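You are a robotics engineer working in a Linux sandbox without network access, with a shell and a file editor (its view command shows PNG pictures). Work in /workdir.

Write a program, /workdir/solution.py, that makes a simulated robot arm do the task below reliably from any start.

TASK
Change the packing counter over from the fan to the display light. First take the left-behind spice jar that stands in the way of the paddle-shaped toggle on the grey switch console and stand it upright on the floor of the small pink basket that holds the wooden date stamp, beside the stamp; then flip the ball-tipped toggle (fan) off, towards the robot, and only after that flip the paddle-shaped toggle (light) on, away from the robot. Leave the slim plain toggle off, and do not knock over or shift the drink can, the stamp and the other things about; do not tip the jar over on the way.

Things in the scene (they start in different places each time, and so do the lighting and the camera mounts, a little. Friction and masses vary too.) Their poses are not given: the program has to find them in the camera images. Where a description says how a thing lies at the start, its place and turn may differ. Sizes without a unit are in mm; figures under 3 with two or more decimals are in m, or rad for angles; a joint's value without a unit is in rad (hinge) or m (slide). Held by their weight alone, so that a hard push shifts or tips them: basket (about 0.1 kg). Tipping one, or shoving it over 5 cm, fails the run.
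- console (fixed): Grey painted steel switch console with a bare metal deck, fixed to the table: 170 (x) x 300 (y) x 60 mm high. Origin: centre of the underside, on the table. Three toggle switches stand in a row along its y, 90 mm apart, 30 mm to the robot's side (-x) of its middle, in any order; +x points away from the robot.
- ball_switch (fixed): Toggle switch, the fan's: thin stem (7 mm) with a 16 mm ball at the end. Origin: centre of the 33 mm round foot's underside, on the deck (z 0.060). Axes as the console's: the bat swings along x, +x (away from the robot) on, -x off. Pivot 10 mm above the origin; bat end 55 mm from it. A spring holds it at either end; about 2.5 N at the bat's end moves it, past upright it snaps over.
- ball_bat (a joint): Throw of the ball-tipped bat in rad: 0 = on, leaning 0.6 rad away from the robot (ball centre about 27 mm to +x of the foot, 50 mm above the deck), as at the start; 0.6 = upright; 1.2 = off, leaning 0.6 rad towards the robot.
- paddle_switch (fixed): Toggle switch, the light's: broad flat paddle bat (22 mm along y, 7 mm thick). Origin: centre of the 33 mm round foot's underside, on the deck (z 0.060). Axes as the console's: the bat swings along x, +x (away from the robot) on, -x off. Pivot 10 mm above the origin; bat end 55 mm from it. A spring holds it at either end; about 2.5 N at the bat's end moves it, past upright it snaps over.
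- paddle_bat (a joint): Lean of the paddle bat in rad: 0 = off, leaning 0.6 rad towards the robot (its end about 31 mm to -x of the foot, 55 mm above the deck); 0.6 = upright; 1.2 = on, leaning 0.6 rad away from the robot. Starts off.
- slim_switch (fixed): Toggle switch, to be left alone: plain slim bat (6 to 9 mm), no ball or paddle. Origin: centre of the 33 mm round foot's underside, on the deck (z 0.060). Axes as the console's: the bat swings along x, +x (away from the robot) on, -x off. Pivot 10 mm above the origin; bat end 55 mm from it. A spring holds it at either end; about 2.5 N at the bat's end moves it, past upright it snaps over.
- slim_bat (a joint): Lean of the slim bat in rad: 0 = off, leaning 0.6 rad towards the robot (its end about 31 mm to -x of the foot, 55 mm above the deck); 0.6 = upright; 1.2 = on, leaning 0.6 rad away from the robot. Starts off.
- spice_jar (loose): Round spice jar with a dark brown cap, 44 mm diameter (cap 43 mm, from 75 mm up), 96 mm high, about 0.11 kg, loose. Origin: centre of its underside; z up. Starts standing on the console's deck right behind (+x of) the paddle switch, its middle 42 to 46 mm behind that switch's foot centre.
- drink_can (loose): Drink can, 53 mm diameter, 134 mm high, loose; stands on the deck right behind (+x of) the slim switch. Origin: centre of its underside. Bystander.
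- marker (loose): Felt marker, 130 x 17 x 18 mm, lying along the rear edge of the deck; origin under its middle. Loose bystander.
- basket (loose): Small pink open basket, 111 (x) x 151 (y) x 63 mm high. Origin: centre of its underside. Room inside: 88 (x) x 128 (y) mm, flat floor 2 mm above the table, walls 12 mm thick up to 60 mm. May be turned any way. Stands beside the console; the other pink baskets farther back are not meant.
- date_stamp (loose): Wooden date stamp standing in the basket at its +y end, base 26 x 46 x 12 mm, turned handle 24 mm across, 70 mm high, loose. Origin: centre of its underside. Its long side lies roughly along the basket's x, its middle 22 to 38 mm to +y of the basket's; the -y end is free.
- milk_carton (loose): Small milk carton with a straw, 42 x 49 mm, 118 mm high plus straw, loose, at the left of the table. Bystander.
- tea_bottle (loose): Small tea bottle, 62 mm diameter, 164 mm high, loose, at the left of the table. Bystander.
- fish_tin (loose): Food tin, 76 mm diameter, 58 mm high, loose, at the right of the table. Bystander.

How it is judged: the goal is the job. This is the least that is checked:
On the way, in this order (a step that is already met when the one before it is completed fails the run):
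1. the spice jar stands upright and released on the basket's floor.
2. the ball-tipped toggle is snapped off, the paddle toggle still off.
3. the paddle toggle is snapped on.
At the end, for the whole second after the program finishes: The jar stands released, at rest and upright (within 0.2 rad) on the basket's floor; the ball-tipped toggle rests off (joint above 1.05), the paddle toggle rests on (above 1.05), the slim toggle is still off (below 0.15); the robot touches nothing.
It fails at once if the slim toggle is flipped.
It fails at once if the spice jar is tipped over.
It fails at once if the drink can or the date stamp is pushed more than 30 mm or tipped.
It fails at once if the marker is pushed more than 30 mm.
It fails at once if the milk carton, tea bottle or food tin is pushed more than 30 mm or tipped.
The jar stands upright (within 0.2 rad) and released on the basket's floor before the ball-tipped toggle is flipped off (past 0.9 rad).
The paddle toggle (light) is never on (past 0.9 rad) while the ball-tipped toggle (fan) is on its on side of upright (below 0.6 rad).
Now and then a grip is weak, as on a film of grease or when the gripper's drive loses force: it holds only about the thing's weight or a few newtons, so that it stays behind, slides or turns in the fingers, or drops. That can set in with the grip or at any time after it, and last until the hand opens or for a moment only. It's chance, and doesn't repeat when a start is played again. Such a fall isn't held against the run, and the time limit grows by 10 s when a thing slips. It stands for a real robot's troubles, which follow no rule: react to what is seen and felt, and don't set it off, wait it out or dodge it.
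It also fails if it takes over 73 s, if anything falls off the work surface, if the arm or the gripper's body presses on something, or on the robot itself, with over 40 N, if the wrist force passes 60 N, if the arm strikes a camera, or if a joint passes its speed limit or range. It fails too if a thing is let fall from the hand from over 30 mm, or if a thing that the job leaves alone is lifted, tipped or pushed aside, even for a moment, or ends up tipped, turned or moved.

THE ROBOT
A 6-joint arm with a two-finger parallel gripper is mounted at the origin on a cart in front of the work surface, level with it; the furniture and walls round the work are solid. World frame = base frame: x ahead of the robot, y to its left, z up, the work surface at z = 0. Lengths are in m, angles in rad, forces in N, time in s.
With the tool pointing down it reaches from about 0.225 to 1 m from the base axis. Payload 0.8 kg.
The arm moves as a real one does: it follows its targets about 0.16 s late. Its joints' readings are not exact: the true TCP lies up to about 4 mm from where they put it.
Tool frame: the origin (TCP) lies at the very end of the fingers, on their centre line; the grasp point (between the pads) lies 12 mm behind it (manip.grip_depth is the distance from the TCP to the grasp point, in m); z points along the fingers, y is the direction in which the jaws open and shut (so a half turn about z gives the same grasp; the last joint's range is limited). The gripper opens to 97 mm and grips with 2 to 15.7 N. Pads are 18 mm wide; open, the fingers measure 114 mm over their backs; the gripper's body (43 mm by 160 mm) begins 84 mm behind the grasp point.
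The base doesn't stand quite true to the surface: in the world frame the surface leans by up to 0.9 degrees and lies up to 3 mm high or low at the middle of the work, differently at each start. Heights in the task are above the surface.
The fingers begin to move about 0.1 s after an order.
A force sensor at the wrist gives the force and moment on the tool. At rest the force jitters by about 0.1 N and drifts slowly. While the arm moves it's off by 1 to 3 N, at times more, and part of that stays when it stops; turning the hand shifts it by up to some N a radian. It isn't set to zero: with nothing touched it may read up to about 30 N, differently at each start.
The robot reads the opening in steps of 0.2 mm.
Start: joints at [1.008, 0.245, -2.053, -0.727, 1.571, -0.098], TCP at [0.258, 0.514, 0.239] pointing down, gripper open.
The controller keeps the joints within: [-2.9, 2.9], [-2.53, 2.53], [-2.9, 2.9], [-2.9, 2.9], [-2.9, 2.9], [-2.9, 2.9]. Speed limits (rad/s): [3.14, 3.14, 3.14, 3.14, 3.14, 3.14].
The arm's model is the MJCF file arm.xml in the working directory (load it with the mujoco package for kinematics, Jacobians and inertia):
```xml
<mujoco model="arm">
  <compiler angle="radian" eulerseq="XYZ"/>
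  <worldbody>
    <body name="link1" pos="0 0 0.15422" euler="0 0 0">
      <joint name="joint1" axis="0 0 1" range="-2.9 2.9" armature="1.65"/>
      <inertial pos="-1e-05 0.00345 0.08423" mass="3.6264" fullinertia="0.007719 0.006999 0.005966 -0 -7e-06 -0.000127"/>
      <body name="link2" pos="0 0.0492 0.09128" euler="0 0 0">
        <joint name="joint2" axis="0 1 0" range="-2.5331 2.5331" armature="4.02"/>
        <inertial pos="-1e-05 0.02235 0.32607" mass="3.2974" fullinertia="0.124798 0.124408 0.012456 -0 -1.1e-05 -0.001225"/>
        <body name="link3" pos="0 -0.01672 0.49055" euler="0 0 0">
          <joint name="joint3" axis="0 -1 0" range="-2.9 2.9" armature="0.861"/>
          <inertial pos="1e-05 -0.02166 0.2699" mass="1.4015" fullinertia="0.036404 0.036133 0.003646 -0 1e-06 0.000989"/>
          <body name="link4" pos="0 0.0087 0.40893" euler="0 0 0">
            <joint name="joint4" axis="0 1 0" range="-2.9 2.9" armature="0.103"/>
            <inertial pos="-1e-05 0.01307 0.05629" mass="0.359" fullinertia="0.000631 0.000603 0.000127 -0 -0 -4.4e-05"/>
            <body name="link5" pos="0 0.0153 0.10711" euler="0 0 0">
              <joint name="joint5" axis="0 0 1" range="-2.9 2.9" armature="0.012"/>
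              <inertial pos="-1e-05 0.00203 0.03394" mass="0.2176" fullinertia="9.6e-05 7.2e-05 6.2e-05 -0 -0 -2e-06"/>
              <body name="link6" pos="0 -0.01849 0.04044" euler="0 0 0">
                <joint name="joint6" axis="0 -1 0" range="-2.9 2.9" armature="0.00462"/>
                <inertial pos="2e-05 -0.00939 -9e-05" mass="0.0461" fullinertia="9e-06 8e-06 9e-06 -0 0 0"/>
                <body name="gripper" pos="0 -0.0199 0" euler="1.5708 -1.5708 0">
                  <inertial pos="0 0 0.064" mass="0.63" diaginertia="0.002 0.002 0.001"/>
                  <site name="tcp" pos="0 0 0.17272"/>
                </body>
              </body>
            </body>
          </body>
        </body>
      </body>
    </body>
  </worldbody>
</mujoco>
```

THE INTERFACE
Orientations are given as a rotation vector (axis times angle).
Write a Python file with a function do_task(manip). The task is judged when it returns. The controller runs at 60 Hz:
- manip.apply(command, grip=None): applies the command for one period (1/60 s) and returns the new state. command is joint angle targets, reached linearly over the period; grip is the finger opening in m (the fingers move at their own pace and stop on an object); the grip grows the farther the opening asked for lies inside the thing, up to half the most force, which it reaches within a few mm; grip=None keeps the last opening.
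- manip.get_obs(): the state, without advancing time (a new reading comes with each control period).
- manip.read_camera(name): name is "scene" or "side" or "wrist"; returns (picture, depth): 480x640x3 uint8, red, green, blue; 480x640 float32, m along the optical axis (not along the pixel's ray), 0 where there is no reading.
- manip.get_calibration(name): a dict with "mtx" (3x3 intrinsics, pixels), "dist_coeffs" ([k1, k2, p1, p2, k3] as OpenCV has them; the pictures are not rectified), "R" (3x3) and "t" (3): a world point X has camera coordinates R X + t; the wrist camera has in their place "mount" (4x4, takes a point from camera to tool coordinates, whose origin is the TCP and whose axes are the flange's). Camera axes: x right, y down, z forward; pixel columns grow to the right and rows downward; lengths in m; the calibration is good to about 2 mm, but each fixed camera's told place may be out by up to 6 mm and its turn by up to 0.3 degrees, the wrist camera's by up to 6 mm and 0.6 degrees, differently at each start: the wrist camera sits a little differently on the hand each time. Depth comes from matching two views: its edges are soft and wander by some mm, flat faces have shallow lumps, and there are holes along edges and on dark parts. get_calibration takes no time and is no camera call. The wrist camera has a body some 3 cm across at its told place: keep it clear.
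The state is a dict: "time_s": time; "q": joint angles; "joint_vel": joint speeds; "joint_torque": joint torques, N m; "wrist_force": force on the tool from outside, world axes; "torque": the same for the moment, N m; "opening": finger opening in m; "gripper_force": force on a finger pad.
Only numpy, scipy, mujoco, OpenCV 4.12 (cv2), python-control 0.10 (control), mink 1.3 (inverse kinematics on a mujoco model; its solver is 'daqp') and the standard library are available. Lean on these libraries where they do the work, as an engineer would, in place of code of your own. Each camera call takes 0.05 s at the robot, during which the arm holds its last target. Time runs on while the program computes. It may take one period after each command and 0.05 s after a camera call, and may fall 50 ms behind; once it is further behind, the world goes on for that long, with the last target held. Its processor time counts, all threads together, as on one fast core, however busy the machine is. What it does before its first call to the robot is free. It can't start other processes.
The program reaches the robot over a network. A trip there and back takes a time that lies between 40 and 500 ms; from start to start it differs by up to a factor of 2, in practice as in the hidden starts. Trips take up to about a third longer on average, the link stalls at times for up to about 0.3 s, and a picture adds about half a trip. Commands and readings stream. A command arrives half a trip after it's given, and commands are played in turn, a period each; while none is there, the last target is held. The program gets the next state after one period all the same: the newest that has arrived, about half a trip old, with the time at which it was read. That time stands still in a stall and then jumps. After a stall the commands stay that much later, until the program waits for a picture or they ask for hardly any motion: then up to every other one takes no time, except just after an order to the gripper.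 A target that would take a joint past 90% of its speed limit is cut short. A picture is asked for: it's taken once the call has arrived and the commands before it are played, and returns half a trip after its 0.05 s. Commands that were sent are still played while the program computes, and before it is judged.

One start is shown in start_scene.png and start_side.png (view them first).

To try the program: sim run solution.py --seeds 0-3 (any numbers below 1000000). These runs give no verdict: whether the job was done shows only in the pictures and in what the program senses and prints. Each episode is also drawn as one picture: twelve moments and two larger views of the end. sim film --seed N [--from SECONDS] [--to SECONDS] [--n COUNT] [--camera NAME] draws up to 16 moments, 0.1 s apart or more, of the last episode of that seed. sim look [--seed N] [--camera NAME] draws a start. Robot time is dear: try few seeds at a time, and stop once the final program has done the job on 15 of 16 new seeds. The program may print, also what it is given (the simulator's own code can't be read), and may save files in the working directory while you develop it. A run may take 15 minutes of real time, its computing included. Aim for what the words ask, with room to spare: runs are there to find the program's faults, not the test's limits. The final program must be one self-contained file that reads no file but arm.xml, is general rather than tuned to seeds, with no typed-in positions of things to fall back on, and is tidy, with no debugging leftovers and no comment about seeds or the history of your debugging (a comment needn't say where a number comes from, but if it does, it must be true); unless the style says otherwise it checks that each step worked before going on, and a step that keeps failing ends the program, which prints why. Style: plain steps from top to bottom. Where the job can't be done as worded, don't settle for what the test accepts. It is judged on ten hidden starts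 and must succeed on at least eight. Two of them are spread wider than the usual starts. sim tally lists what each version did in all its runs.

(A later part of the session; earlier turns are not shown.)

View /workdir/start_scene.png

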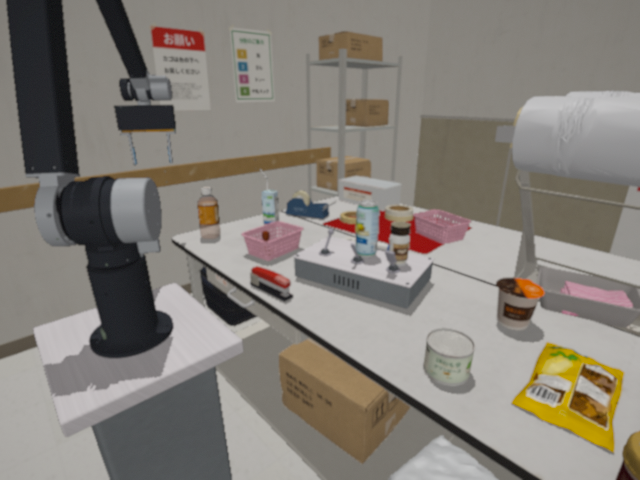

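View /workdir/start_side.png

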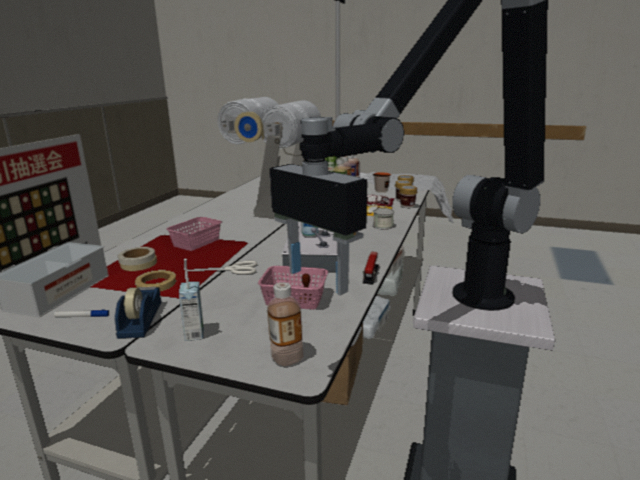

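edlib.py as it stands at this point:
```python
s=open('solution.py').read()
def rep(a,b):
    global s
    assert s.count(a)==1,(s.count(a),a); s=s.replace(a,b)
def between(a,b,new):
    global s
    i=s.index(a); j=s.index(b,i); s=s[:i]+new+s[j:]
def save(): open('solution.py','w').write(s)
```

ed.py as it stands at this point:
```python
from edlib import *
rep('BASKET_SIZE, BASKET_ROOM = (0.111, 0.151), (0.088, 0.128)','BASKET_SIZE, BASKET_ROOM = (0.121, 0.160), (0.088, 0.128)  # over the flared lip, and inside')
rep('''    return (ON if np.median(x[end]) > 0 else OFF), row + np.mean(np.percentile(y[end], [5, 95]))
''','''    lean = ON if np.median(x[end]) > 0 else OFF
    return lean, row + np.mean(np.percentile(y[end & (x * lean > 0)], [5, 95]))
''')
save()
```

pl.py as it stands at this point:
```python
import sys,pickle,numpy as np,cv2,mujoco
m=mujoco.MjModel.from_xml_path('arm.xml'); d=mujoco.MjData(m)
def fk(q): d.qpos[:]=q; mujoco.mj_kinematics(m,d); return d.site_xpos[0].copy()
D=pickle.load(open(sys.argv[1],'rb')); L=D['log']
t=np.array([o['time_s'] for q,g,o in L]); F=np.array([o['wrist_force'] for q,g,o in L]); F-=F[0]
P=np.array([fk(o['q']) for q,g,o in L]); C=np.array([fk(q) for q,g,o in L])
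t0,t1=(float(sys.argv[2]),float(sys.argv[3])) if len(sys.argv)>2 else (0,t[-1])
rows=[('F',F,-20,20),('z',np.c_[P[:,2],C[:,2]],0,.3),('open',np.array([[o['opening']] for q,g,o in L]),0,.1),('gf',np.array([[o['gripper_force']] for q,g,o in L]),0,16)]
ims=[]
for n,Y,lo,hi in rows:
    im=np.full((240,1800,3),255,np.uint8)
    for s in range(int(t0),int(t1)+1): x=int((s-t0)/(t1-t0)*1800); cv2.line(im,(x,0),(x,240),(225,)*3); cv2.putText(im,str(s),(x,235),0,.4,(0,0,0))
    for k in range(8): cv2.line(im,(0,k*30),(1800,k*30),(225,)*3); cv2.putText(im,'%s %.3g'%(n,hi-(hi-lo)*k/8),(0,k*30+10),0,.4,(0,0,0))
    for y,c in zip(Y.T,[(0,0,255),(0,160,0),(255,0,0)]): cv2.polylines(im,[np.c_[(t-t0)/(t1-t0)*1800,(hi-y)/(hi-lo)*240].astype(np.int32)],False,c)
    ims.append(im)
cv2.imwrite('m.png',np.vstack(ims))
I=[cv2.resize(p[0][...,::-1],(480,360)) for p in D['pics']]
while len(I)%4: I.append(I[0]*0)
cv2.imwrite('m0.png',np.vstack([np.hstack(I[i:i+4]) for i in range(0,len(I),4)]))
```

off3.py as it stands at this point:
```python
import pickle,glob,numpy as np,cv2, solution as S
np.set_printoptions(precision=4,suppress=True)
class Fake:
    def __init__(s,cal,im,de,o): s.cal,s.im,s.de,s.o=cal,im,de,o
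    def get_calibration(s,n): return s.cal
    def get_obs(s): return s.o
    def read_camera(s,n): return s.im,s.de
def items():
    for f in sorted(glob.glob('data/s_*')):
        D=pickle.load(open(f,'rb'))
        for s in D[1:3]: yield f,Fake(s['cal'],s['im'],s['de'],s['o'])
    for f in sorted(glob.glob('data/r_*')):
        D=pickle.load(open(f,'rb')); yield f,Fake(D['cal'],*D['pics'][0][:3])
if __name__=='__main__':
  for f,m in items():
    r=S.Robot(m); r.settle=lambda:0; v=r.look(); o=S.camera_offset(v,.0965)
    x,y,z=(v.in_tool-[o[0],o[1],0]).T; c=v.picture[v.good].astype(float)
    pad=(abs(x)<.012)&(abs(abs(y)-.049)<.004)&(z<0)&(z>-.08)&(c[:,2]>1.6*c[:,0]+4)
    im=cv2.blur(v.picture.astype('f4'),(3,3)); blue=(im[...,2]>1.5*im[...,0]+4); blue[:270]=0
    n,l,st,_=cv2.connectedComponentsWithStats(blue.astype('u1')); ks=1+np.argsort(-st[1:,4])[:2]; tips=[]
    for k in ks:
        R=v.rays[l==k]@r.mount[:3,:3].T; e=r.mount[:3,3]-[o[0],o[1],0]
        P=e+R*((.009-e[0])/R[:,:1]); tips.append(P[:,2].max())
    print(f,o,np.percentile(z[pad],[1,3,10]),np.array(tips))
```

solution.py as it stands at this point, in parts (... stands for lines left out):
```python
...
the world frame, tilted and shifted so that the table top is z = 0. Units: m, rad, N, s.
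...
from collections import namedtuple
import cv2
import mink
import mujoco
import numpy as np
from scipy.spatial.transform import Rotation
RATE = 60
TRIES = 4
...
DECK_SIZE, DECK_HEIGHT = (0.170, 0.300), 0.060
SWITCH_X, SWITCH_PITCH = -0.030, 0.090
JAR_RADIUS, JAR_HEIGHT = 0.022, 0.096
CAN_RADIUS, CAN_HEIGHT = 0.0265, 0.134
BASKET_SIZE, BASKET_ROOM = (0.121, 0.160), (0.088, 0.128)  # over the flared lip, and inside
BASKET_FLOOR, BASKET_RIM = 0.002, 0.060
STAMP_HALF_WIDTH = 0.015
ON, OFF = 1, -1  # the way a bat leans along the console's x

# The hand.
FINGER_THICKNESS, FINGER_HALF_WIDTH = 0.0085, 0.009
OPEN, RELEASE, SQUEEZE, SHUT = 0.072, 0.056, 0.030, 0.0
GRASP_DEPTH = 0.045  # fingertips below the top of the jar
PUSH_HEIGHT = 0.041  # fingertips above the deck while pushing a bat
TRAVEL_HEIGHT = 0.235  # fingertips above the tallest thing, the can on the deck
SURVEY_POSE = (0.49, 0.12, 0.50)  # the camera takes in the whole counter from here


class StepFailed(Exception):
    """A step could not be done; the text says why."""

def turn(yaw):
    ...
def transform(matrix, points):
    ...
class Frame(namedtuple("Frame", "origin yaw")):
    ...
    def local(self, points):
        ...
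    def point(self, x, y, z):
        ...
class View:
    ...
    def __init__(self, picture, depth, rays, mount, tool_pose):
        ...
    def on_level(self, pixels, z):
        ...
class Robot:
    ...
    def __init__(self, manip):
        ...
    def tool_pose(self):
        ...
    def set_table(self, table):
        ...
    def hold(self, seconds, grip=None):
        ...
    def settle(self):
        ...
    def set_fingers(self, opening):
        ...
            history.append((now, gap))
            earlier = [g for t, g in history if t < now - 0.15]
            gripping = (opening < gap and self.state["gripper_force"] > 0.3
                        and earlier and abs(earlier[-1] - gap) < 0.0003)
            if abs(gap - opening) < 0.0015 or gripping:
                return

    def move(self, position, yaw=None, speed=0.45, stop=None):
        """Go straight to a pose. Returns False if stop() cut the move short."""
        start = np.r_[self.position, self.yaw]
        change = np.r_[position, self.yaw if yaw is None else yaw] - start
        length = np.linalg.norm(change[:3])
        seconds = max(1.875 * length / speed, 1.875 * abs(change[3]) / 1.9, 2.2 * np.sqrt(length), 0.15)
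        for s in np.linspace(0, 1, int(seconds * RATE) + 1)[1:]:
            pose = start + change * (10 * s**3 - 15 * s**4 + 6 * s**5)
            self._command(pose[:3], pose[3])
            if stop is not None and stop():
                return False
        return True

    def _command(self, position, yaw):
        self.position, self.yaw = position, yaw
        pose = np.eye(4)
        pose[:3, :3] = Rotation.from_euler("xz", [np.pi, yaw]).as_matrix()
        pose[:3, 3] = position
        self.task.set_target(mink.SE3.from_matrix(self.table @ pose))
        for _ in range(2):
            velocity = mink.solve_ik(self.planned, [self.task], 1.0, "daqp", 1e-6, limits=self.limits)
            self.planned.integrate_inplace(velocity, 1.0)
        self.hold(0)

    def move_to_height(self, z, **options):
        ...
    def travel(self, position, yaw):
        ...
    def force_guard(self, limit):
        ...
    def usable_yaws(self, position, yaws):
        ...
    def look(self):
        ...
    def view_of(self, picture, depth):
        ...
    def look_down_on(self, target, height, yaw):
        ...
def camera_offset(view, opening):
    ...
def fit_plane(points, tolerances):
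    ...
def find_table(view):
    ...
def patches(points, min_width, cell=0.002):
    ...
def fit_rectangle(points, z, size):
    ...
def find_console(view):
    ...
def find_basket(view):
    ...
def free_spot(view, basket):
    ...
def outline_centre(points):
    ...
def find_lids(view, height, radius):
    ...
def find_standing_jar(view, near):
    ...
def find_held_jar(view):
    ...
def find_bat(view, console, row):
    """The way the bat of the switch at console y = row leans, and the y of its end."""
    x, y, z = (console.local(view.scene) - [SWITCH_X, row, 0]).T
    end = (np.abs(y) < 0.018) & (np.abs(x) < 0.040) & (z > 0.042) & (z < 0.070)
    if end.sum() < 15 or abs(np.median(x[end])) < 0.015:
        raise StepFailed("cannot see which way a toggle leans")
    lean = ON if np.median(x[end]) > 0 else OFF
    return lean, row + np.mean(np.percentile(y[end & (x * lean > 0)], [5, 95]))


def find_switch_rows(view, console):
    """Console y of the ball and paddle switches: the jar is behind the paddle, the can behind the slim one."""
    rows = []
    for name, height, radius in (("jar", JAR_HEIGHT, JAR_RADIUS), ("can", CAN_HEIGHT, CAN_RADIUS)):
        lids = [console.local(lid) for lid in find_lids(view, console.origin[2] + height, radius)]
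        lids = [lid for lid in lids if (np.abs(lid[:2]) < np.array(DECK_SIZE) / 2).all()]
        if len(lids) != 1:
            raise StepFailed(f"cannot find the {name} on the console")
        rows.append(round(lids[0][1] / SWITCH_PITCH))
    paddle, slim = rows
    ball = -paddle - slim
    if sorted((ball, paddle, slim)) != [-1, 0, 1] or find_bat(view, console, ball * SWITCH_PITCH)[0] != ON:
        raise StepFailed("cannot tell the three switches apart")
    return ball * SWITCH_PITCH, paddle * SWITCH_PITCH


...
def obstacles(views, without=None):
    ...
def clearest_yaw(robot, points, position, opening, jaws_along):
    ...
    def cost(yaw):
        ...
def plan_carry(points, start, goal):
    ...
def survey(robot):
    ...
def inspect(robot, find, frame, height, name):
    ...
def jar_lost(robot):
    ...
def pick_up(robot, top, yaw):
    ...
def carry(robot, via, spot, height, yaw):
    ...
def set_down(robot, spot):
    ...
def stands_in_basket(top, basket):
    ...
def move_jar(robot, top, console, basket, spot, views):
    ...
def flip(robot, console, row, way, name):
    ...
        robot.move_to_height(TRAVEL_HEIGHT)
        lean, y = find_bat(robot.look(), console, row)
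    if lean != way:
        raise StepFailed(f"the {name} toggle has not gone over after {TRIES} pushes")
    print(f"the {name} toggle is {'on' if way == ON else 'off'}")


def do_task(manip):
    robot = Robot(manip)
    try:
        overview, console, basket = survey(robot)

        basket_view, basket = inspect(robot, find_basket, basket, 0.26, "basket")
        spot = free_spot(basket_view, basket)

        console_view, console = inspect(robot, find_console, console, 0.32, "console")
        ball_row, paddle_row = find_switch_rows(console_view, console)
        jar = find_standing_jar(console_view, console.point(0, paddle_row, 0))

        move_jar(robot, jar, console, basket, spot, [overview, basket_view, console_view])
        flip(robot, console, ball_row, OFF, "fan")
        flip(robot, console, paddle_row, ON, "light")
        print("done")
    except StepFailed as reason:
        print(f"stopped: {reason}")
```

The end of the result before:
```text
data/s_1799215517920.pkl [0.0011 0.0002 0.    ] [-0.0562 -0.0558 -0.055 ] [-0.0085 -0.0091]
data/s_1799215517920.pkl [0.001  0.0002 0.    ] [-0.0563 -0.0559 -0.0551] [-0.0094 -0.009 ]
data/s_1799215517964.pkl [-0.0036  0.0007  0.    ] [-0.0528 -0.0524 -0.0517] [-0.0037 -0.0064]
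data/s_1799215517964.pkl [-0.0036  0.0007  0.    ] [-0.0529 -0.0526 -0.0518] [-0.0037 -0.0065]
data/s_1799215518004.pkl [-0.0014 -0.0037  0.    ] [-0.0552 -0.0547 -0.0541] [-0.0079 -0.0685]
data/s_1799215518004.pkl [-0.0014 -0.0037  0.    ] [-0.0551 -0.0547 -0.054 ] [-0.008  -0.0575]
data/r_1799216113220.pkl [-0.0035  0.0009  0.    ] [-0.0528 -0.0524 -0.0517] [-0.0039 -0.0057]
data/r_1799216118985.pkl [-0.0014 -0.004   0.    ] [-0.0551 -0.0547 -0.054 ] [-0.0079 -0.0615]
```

```bash
cd /workdir; cat > ed.py <<'E'
from edlib import *
rep('''PUSH_HEIGHT = 0.041  # fingertips above the deck while pushing a bat
''','''PUSH_HEIGHT = 0.045  # fingertips above the deck as a bat passes upright
''')
rep('''ON, OFF = 1, -1  # the way a bat leans along the console's x
''','''ON, UPRIGHT, OFF = 1, 0, -1  # the way a bat leans along the console's x
BAT_LEAN, BAT_PIVOT = 0.6, 0.010
Bat = namedtuple("Bat", "name length half_thickness")  # pivot to where the finger bears; along x there
BALL, PADDLE = Bat("fan", 0.048, 0.008), Bat("light", 0.055, 0.0035)
''')
between('    def move(self, position','    def _command','''    def move(self, position, yaw=None, speed=0.45, stop=None):
        """Go straight to a pose. Returns False if stop() cut the move short."""
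        return self.follow([position], yaw, speed, stop)

    def follow(self, path, yaw=None, speed=0.45, stop=None):
        """Go through the points in one smooth stroke. Returns False if stop() cut it short."""
        path = np.vstack([self.position, path])
        along = np.r_[0, np.cumsum(np.linalg.norm(np.diff(path, axis=0), axis=1))]
        first_yaw, swing = self.yaw, 0 if yaw is None else yaw - self.yaw
        seconds = max(1.875 * along[-1] / speed, abs(swing), 2.2 * np.sqrt(along[-1]), 0.15)
        for t in np.linspace(0, 1, int(seconds * RATE) + 1)[1:]:
            s = 10 * t**3 - 15 * t**4 + 6 * t**5
            self._command(np.array([np.interp(s * along[-1], along, c) for c in path.T]), first_yaw + s * swing)
            if stop is not None and stop():
                return False
        return True

''')
between('    if end.sum() < 15 or','def find_switch_rows','''    if end.sum() < 15:
        raise StepFailed("cannot see a toggle's bat")
    middle = np.median(x[end])
    lean = UPRIGHT if abs(middle) < 0.017 else ON if middle > 0 else OFF
    return lean, row + np.mean(np.percentile(y[end & (np.abs(x - middle) < 0.012)], [5, 95]))


''')
between('def flip(','def do_task','''def push_stroke(bat, way, overshoot):
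    """Fingertip (x, z) on the console that take a bat over along its own arc, so that it need not slide."""
    lean = np.linspace(-BAT_LEAN, 0, 7)
    face = bat.length * np.sin(lean) - bat.half_thickness
    z = PUSH_HEIGHT + bat.length * (np.cos(lean) - 1) + bat.half_thickness * lean
    face = np.r_[face[0] - 0.010, face, overshoot]
    z = np.r_[z[0] - 0.002, z, PUSH_HEIGHT]
    return zip(SWITCH_X + way * (face - FINGER_THICKNESS), z)


def flip(robot, console, bat, row, way):
    """Push a bat over with the back of the shut fingers; the hand's narrow side faces the neighbours."""
    robot.hold(0, SHUT)
    above = np.r_[console.point(SWITCH_X - way * 0.05, row, 0)[:2], TRAVEL_HEIGHT]
    robot.travel(above, robot.usable_yaws(above, [console.yaw + np.pi / 2])[0])
    lean, y = find_bat(robot.look(), console, row)
    for attempt in range(TRIES):
        if lean == way:
            break
        start, *stroke = [console.point(x, y, z) for x, z in push_stroke(bat, way, 0.012 + 0.002 * attempt)]
        robot.move(start + [0, 0, 0.045])
        robot.settle()
        if robot.move(start, speed=0.10, stop=robot.force_guard(8)):
            robot.settle()
            robot.follow(stroke, speed=0.05, stop=robot.force_guard(15))
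            robot.settle()
        robot.move_to_height(TRAVEL_HEIGHT)
        lean, y = find_bat(robot.look(), console, row)
    if lean != way:
        raise StepFailed(f"the {bat.name} toggle has not gone over after {TRIES} pushes")
    print(f"the {bat.name} toggle is {'on' if way == ON else 'off'}")


''')
rep('flip(robot, console, ball_row, OFF, "fan")','flip(robot, console, BALL, ball_row, OFF)')
rep('flip(robot, console, paddle_row, ON, "light")','flip(robot, console, PADDLE, paddle_row, ON)')
rep('BAT_LEAN, BAT_PIVOT = 0.6, 0.010','BAT_LEAN = 0.6')
save()
E
python ed.py; cat solution.py devtail.py > dev.py; sim run dev.py --seeds 3-6
```

```text
seed 3: ran (37.13 s, 1.0 s of it while the program computed)
  peaks (forces smoothed over 0.04 s; joint_speed as a share of its limit): {'wrist_N': 14.14, 'joint_speed': 0.48}
  printed:
    camera mount corrected by [-1.  -0.2] mm
    basket Frame(origin=array([ 4.37663198e-01,  9.64067280e-02, -3.41084903e-04]), yaw=np.float64(1.0030446040100105)) 0.0009035730361938443
    console Frame(origin=array([ 0.44121444, -0.19649239,  0.06245418]), yaw=np.float64(-0.16345790349022948)) 0.0010916173458099254
    carry [ 0.46912258 -0.11164939  0.15734737] [ 0.48830367 -0.09118642] 0.101038136 [0.41748476 0.10927656 0.00165892] 1.407338423304667 2.573840930804907
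    jar in hand: [ 0.6 -0.1 44.8] mm, tilt 0.015
    touched down 0.2 mm from the expected height
    the jar stands in the basket, [0.6 1.4] mm from the spot
    the fan toggle is off
    the light toggle is on
    done
    data/r_1799216290519.pkl [2.6, 4.5, 6.4, 8.8, 12.3, 14.8, 19.7, 21.8, 27.9, 29.4, 35.6]
seed 4: ran (55.02 s, 0.97 s of it while the program computed)
  peaks (forces smoothed over 0.04 s; joint_speed as a share of its limit): {'wrist_N': 13.94, 'joint_speed': 0.69}
  printed:
    camera mount corrected by [-2.1 -0.3] mm
    basket Frame(origin=array([ 0.45081225, -0.1952112 , -0.00048653]), yaw=np.float64(1.1005726923429933)) 0.002103567779064175
    console Frame(origin=array([0.47058052, 0.25577495, 0.05792466]), yaw=np.float64(-0.0812165595513834)) 0.0026820182800292858
    carry [0.4934216  0.33737199 0.15232313] [0.56742572 0.16600592] 0.10333301 [ 0.43142984 -0.18536015  0.00151347] -1.65201288634628 -0.4702236344519033
    jar in hand: [ 1.2 -0.4 43.7] mm, tilt 0.012
    touched down -2.3 mm from the expected height
    the jar stands in the basket, [ 1.8 -0.6] mm from the spot
    the fan toggle is off
    stopped: the light toggle has not gone over after 4 pushes
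    data/r_1799216314220.pkl [2.6, 5.2, 7.8, 10.0, 13.6, 17.9, 22.6, 25.1, 31.1, 32.4, 37.7, 43.0, 48.3, 53.6]
seed 5: ran (56.79 s, 1.0 s of it while the program computed)
  peaks (forces smoothed over 0.04 s; joint_speed as a share of its limit): {'wrist_N': 26.73, 'joint_speed': 0.61}
  printed:
    camera mount corrected by [-5.2 -1.6] mm
    basket Frame(origin=array([ 0.50143665,  0.17339642, -0.00075076]), yaw=np.float64(0.28400618983828885)) 0.0038915461301803622
    console Frame(origin=array([ 0.44581038, -0.25623536,  0.06077374]), yaw=np.float64(-0.05739152096537126)) 0.0013054192066192516
    carry [ 0.457489   -0.35036725  0.15618332] [ 0.55089887 -0.28627577] 0.10520268 [0.49430874 0.19781571 0.00124924] 1.5134048058295253 1.8548025166331854
    jar in hand: [ 0.2 -0.7 44.3] mm, tilt 0.009
    touched down -0.8 mm from the expected height
    the jar stands in the basket, [1.7 1.7] mm from the spot
    the fan toggle is off
    stopped: the light toggle has not gone over after 4 pushes
    data/r_1799216318828.pkl [2.7, 4.8, 7.2, 9.4, 13.2, 17.8, 22.6, 24.6, 30.8, 32.4, 38.1, 43.8, 49.6, 55.4]
seed 6: ran (58.68 s, 1.89 s of it while the program computed)
  peaks (forces smoothed over 0.04 s; joint_speed as a share of its limit): {'wrist_N': 35.04, 'joint_speed': 0.51}
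  printed:
    camera mount corrected by [-0.6 -2.1] mm
    basket Frame(origin=array([ 5.39606929e-01, -1.74925044e-01,  3.54242026e-04]), yaw=np.float64(-1.062974283941795)) 0.004264850020408634
    console Frame(origin=array([0.46771768, 0.14211057, 0.05919232]), yaw=np.float64(0.25644175683142567)) 0.0015148103237151989
    carry [0.50302545 0.05643286 0.15424701] [0.51095054 0.0399854 ] 0.1006632 [ 0.51887563 -0.18646207  0.00235424] -1.3143545699634709 -2.6337706107366916
    jar in hand: [ 0.1  0.5 44.4] mm, tilt 0.013
    touched down -0.9 mm from the expected height
    the jar stands in the basket, [ 0.8 -1.1] mm from the spot
    the fan toggle is off
    stopped: the light toggle has not gone over after 4 pushes
    data/r_1799216325552.pkl [2.7, 4.8, 6.8, 9.1, 12.7, 15.2, 20.6, 22.5, 28.6, 29.9, 36.8, 44.0, 51.0, 57.0]
seed 3 drawn, picture: /workdir/pics/film_10_3.png
seed 4 drawn, picture: /workdir/pics/film_10_4.png
seed 5 drawn, picture: /workdir/pics/film_10_5.png
seed 6 drawn, picture: /workdir/pics/film_10_6.png
4 run
```

```bash
cd /workdir; python pl.py data/r_1799216325552.pkl 23 45; cat > st.py <<'E'
import sys
from off3 import *
def replay(f):
    D=pickle.load(open(f,'rb')); m=Fake(D['cal'],*D['pics'][0][:3]); r=S.Robot(m); r.settle=lambda:0
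    r.move=lambda *a,**k:0
    S.survey(r)
    def view(k): m.im,m.de,m.o=D['pics'][k][:3]; return r.look()
    return D,r,view
if __name__=='__main__':
    D,r,view=replay(sys.argv[1]); c,_=S.find_console(view(2)); t0,t1=map(float,sys.argv[2:4]); F0=None
    for q,g,o in D['log'][::4]:
        if t0<o['time_s']<t1:
            r.state=o; p=c.local(r.tool_pose()[:3,3]); r.state={'q':q}; pc=c.local(r.tool_pose()[:3,3])
            if F0 is None: F0=o['wrist_force']
            F=o['wrist_force']-F0
            print('%.2f'%o['time_s'],(p*1000+[30,0,0]).round(1),(pc*1000+[30,0,0]).round(1),np.r_[F[:2]@S.turn(c.yaw),F[2]].round(1),round(o['gripper_force'],1),o['opening'])
E
python st.py data/r_1799216325552.pkl 25 27.6;python st.py data/r_1799216325552.pkl 32 35.6; python off3.py | grep r_
```

View /workdir/m0.png

```text
camera mount corrected by [-0.6 -2.1] mm
25.05 [53.8 -1.  30.1] [52.9 -1.  30. ] [0. 0. 0.] 0.0 0.000462
25.12 [53.8 -1.  30.1] [52.3 -1.  30.1] [ 0. -0.  0.] 0.0 0.000462
25.18 [53.5 -1.  29.9] [51.4 -1.  30.3] [0.1 0.2 0.2] 0.0 0.000462
25.25 [52.7 -0.9 29.5] [50.2 -1.  30.5] [-0.  -0.1  0. ] 0.0 0.000462
25.32 [51.9 -0.8 29.1] [48.7 -1.  30.8] [0.  0.  0.3] 0.0 0.000462
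25.38 [50.9 -0.8 28.6] [47.  -1.  31.1] [ 0.3 -0.2 -0.1] 0.0 0.000462
25.45 [49.5 -0.7 27.9] [44.9 -1.  31.6] [0.2 0.2 0.1] 0.0 0.000462
25.52 [47.8 -0.5 27.4] [42.8 -1.  32.5] [ 0.4 -0.2 -0.6] 0.0 0.000462
25.58 [46.1 -0.4 28. ] [40.8 -1.  34.1] [-0.1 -0.2 -0.4] 0.0 0.000462
25.65 [44.3 -0.2 29.2] [38.5 -1.  35.8] [-0.  -0.1 -0.6] 0.0 0.000462
25.72 [42.8 -0.1 31. ] [36.  -1.  37.5] [ 1.9 -0.5 -2.5] 1.0 0.000462
25.78 [41.4  0.1 33.3] [33.2 -1.  39.1] [ 2.2 -0.  -2. ] 0.9 0.000462
25.85 [39.6  0.2 35.6] [30.3 -1.  40.6] [ 2.3 -0.6 -1.9] 0.9 0.000462
25.92 [36.9  0.4 37.4] [27.2 -1.  41.9] [ 2.2 -1.6 -1.7] 0.9 0.000462
25.98 [34.2  0.5 39.2] [24.1 -1.  43.1] [ 1.8 -1.1 -1.3] 0.8 0.000462
26.05 [31.2  0.4 40.7] [20.9 -1.  44. ] [ 1.6 -0.  -0.9] 0.8 0.000462
26.12 [28.1  0.4 42.1] [17.8 -1.  44.7] [ 1.6  0.5 -0.7] 0.7 0.000462
26.18 [24.9  0.3 43.2] [14.7 -1.  45. ] [ 1.5  1.3 -0.4] 0.6 0.000462
26.25 [21.6  0.1 44.1] [11.8 -1.  45. ] [1.6 0.5 0.4] 0.5 0.000462
26.32 [18.1 -0.2 44.5] [ 9. -1. 45.] [ 0.6  0.7 -0.2] 0.3 0.000462
26.38 [14.3 -0.4 44.4] [ 6.5 -1.  45. ] [-0.1  0.3 -0.7] 0.0 0.000462
26.45 [11.3 -0.6 44.4] [ 4.3 -1.  45. ] [ 0.  -0.1 -0.6] 0.0 0.000462
26.52 [ 8.7 -0.7 44.4] [ 2.3 -1.  45. ] [ 0.  -0.2 -0.1] 0.0 0.000462
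26.58 [ 6.4 -0.9 44.5] [ 0.7 -1.  45. ] [ 0.4 -0.1 -0.1] 0.0 0.000462
26.65 [ 4.3 -1.  44.7] [-0.7 -1.  45. ] [ 0.3  0.1 -0.4] 0.0 0.000462
26.72 [ 2.4 -1.  44.7] [-1.8 -1.  45. ] [ 0.3  0.  -0.1] 0.0 0.000462
26.78 [ 0.8 -1.  44.8] [-2.5 -1.  45. ] [0.2 0.3 0.1] 0.0 0.000462
26.85 [-0.5 -1.  44.9] [-3. -1. 45.] [-0.1 -0.1  0.1] 0.0 0.000462
26.92 [-1.6 -1.  44.9] [-3.3 -1.  45. ] [ 0.1 -0.1 -0.4] 0.0 0.000462
26.98 [-2.4 -1.  44.9] [-3.5 -1.  45. ] [ 0.  -0.1 -0.3] 0.0 0.000462
27.05 [-2.9 -1.  45. ] [-3.5 -1.  45. ] [ 0.2 -0.1 -0.1] 0.0 0.000462
27.12 [-3.2 -1.  45. ] [-3.5 -1.  45. ] [ 0.1 -0.1 -0.2] 0.0 0.000462
27.18 [-3.4 -1.  45. ] [-3.5 -1.  45.7] [ 0.2 -0.1 -0.1] 0.0 0.000462
27.25 [-3.4 -1.  45. ] [-3.5 -1.  49.9] [ 0.1 -0.2 -0.1] 0.0 0.000462
27.32 [-3.4 -1.  45.2] [-3.5 -1.  59.3] [ 0.  -0.1 -0.2] 0.0 0.000462
27.38 [-3.6 -1.  46.4] [-3.5 -1.  73.8] [-0.2 -0.1 -0.4] 0.0 0.000462
27.45 [-6.2 -0.8 49.1] [-3.5 -1.  92.4] [ 0.1  0.1 -1.2] 0.0 0.000462
27.52 [-9.  -0.6 56. ] [ -3.5  -1.  113. ] [-0.5  0.3 -1.7] 0.0 0.000462
27.58 [-9.6 -0.6 68.5] [ -3.5  -1.  133.3] [-0.1 -0.  -1.8] 0.0 0.000462
camera mount corrected by [-0.6 -2.1] mm
32.06 [-53.6 -90.9  37.2] [-53.1 -90.6  31.3] [0. 0. 0.] 0.0 0.000462
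32.12 [-53.7 -90.9  33.7] [-53.1 -90.6  31.3] [-0.3 -0.  -0.1] 0.0 0.000462
32.19 [-53.7 -90.9  31.9] [-53.1 -90.6  31.3] [-0.6 -0.1 -0.1] 0.0 0.000462
32.26 [-53.5 -91.   31.3] [-53.1 -90.6  31.3] [-0.6 -0.5 -0. ] 0.0 0.000462
32.33 [-53.2 -91.1  31.4] [-53.1 -90.6  31.3] [-0.6 -0.5  0.3] 0.0 0.000462
32.39 [-53.1 -91.1  31.5] [-53.1 -90.6  31.3] [-0.6 -0.3  0.2] 0.0 0.000462
32.46 [-53.  -91.1  31.5] [-53.  -90.6  31.3] [-0.6 -0.1  0.3] 0.0 0.000462
32.52 [-53.  -91.1  31.6] [-52.9 -90.6  31.3] [-0.5 -0.2  0.1] 0.0 0.000462
32.59 [-53.  -91.1  31.6] [-52.6 -90.6  31.4] [-0.6 -0.2  0.2] 0.0 0.000462
32.66 [-53.  -91.1  31.5] [-52.1 -90.6  31.5] [-0.4 -0.5  0.1] 0.0 0.000462
32.73 [-53.  -91.   31.6] [-51.3 -90.6  31.7] [-0.5 -0.3  0.1] 0.0 0.000462
32.79 [-53.  -91.   31.5] [-50.2 -90.6  31.9] [-0.5 -0.2  0.1] 0.0 0.000462
32.86 [-53.  -91.   31.5] [-48.8 -90.6  32.1] [-0.5 -0.2  0.3] 0.0 0.000462
32.92 [-53.3 -90.9  31.1] [-47.1 -90.6  32.5] [-0.3 -0.  -0.1] 0.0 0.000462
32.99 [-53.8 -90.4  30.4] [-45.2 -90.6  32.9] [-0.7 -0.1 -0.2] 0.0 0.000462
33.06 [-52.3 -90.3  30.6] [-42.9 -90.6  33.4] [-0.7 -0.2  0.2] 0.0 0.000462
33.12 [-49.7 -90.4  31.4] [-40.8 -90.6  34.8] [-0.7 -0.3 -0. ] 0.0 0.000462
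33.19 [-46.9 -90.5  32.1] [-38.5 -90.6  36.4] [-0.9 -0.1  0.1] 0.0 0.000462
33.26 [-44.4 -90.5  32.9] [-35.9 -90.6  37.9] [-0.6 -0.1  0.2] 0.0 0.000462
33.33 [-42.8 -90.4  33.1] [-33.2 -90.6  39.4] [-7.7 -1.   5. ] 3.7 0.000462
33.39 [-42.6 -90.4  32.9] [-31.7 -90.6  40. ] [-18.2  -0.9  18.8] 9.1 0.000462
33.46 [-42.2 -90.4  33. ] [-31.7 -90.6  40. ] [-23.7  -1.1  26. ] 12.0 0.000462
33.52 [-39.9 -90.4  34.4] [-31.7 -90.6  40. ] [-14.6  -1.2  17.8] 8.1 0.000462
33.59 [-36.4 -90.5  35.8] [-31.7 -90.6  40. ] [-7.4 -0.4  8.1] 3.6 0.000462
33.66 [-34.3 -90.5  36.7] [-31.7 -90.6  40. ] [-5.8  0.1  5.6] 2.6 0.000462
33.73 [-33.7 -90.5  36.9] [-31.7 -90.6  40. ] [-5.1 -0.3  5. ] 2.3 0.000462
33.79 [-33.6 -90.5  36.9] [-31.7 -90.6  40. ] [-5.2 -0.4  5.3] 2.4 0.000462
33.86 [-33.6 -90.5  36.9] [-31.7 -90.6  40. ] [-5.3 -0.5  5.5] 2.4 0.000462
33.92 [-33.6 -90.5  36.9] [-31.7 -90.6  40. ] [-5.4 -0.5  5.5] 2.4 0.000462
33.99 [-33.6 -90.5  36.9] [-31.7 -90.6  40. ] [-5.4 -0.4  5.5] 2.4 0.000462
34.06 [-33.6 -90.5  36.9] [-31.7 -90.6  40. ] [-5.4 -0.5  5.5] 2.4 0.000462
34.12 [-33.6 -90.5  36.9] [-31.7 -90.6  40. ] [-5.4 -0.5  5.5] 2.4 0.000462
34.19 [-33.6 -90.5  36.9] [-31.7 -90.6  40. ] [-5.4 -0.4  5.6] 2.4 0.000462
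34.26 [-33.6 -90.5  36.9] [-31.7 -90.6  40. ] [-5.3 -0.5  5.6] 2.4 0.000462
34.33 [-33.6 -90.5  36.9] [-31.7 -90.6  40. ] [-5.3 -0.5  5.5] 2.4 0.000462
34.39 [-33.6 -90.5  36.9] [-31.7 -90.6  40. ] [-5.4 -0.4  5.6] 2.4 0.000462
34.46 [-33.6 -90.5  36.9] [-31.7 -90.6  40. ] [-5.4 -0.5  5.6] 2.4 0.000462
34.52 [-33.6 -90.5  36.9] [-31.7 -90.6  40. ] [-5.2 -0.6  5.6] 2.4 0.000462
34.59 [-33.6 -90.5  36.9] [-31.7 -90.6  40. ] [-5.4 -0.5  5.5] 2.4 0.000462
34.66 [-33.6 -90.5  36.9] [-31.7 -90.6  40. ] [-5.4 -0.4  5.6] 2.4 0.000462
34.73 [-33.6 -90.5  36.9] [-31.7 -90.6  40. ] [-5.4 -0.5  5.5] 2.4 0.000462
34.79 [-33.6 -90.5  36.9] [-31.7 -90.6  40. ] [-5.4 -0.5  5.6] 2.4 0.000462
34.86 [-33.6 -90.5  36.9] [-31.7 -90.6  40. ] [-5.5 -0.4  5.7] 2.4 0.000462
34.92 [-33.6 -90.5  36.9] [-31.7 -90.6  40. ] [-5.5 -0.5  5.5] 2.4 0.000462
34.99 [-33.6 -90.5  36.9] [-31.7 -90.6  40. ] [-5.4 -0.4  5.7] 2.4 0.000462
35.06 [-33.6 -90.5  36.9] [-31.7 -90.6  40. ] [-5.4 -0.5  5.6] 2.4 0.000462
35.12 [-33.6 -90.5  36.9] [-31.7 -90.6  40. ] [-5.4 -0.5  5.6] 2.4 0.000462
35.19 [-33.6 -90.5  36.9] [-31.7 -90.6  40. ] [-5.4 -0.5  5.7] 2.4 0.000462
35.26 [-33.6 -90.5  36.9] [-31.7 -90.6  40. ] [-5.5 -0.6  5.5] 2.4 0.000462
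35.33 [-33.6 -90.5  36.9] [-31.7 -90.6  40. ] [-5.3 -0.5  5.5] 2.4 0.000462
35.39 [-33.6 -90.5  36.9] [-31.7 -90.6  40.1] [-5.5 -0.5  5.5] 2.4 0.000462
35.46 [-33.6 -90.5  36.9] [-31.7 -90.6  42.2] [-5.4 -0.6  5.5] 2.4 0.000462
35.52 [-33.6 -90.5  36.9] [-31.7 -90.6  48.8] [-5.3 -0.5  5.6] 2.4 0.000462
35.59 [-34.1 -90.4  36.7] [-31.7 -90.6  60.7] [-3.8 -1.6  2.3] 1.7 0.000462
data/r_1799216113220.pkl [-0.0035  0.0009  0.    ] [-0.0528 -0.0524 -0.0517] [-0.0039 -0.0057]
data/r_1799216118985.pkl [-0.0014 -0.004   0.    ] [-0.0551 -0.0547 -0.054 ] [-0.0079 -0.0615]
data/r_1799216290519.pkl [0.001  0.0002 0.    ] [-0.0562 -0.0558 -0.0551] [-0.0082 -0.0077]
data/r_1799216314220.pkl [0.0021 0.0003 0.    ] [-0.05   -0.0497 -0.049 ] [-0.0028 -0.0477]
data/r_1799216318828.pkl [0.0052 0.0016 0.    ] [-0.0515 -0.0512 -0.0506] [-0.0037 -0.0047]
data/r_1799216325552.pkl [0.0006 0.0021 0.    ] [-0.0586 -0.0582 -0.0576] [-0.0107 -0.0091]
```

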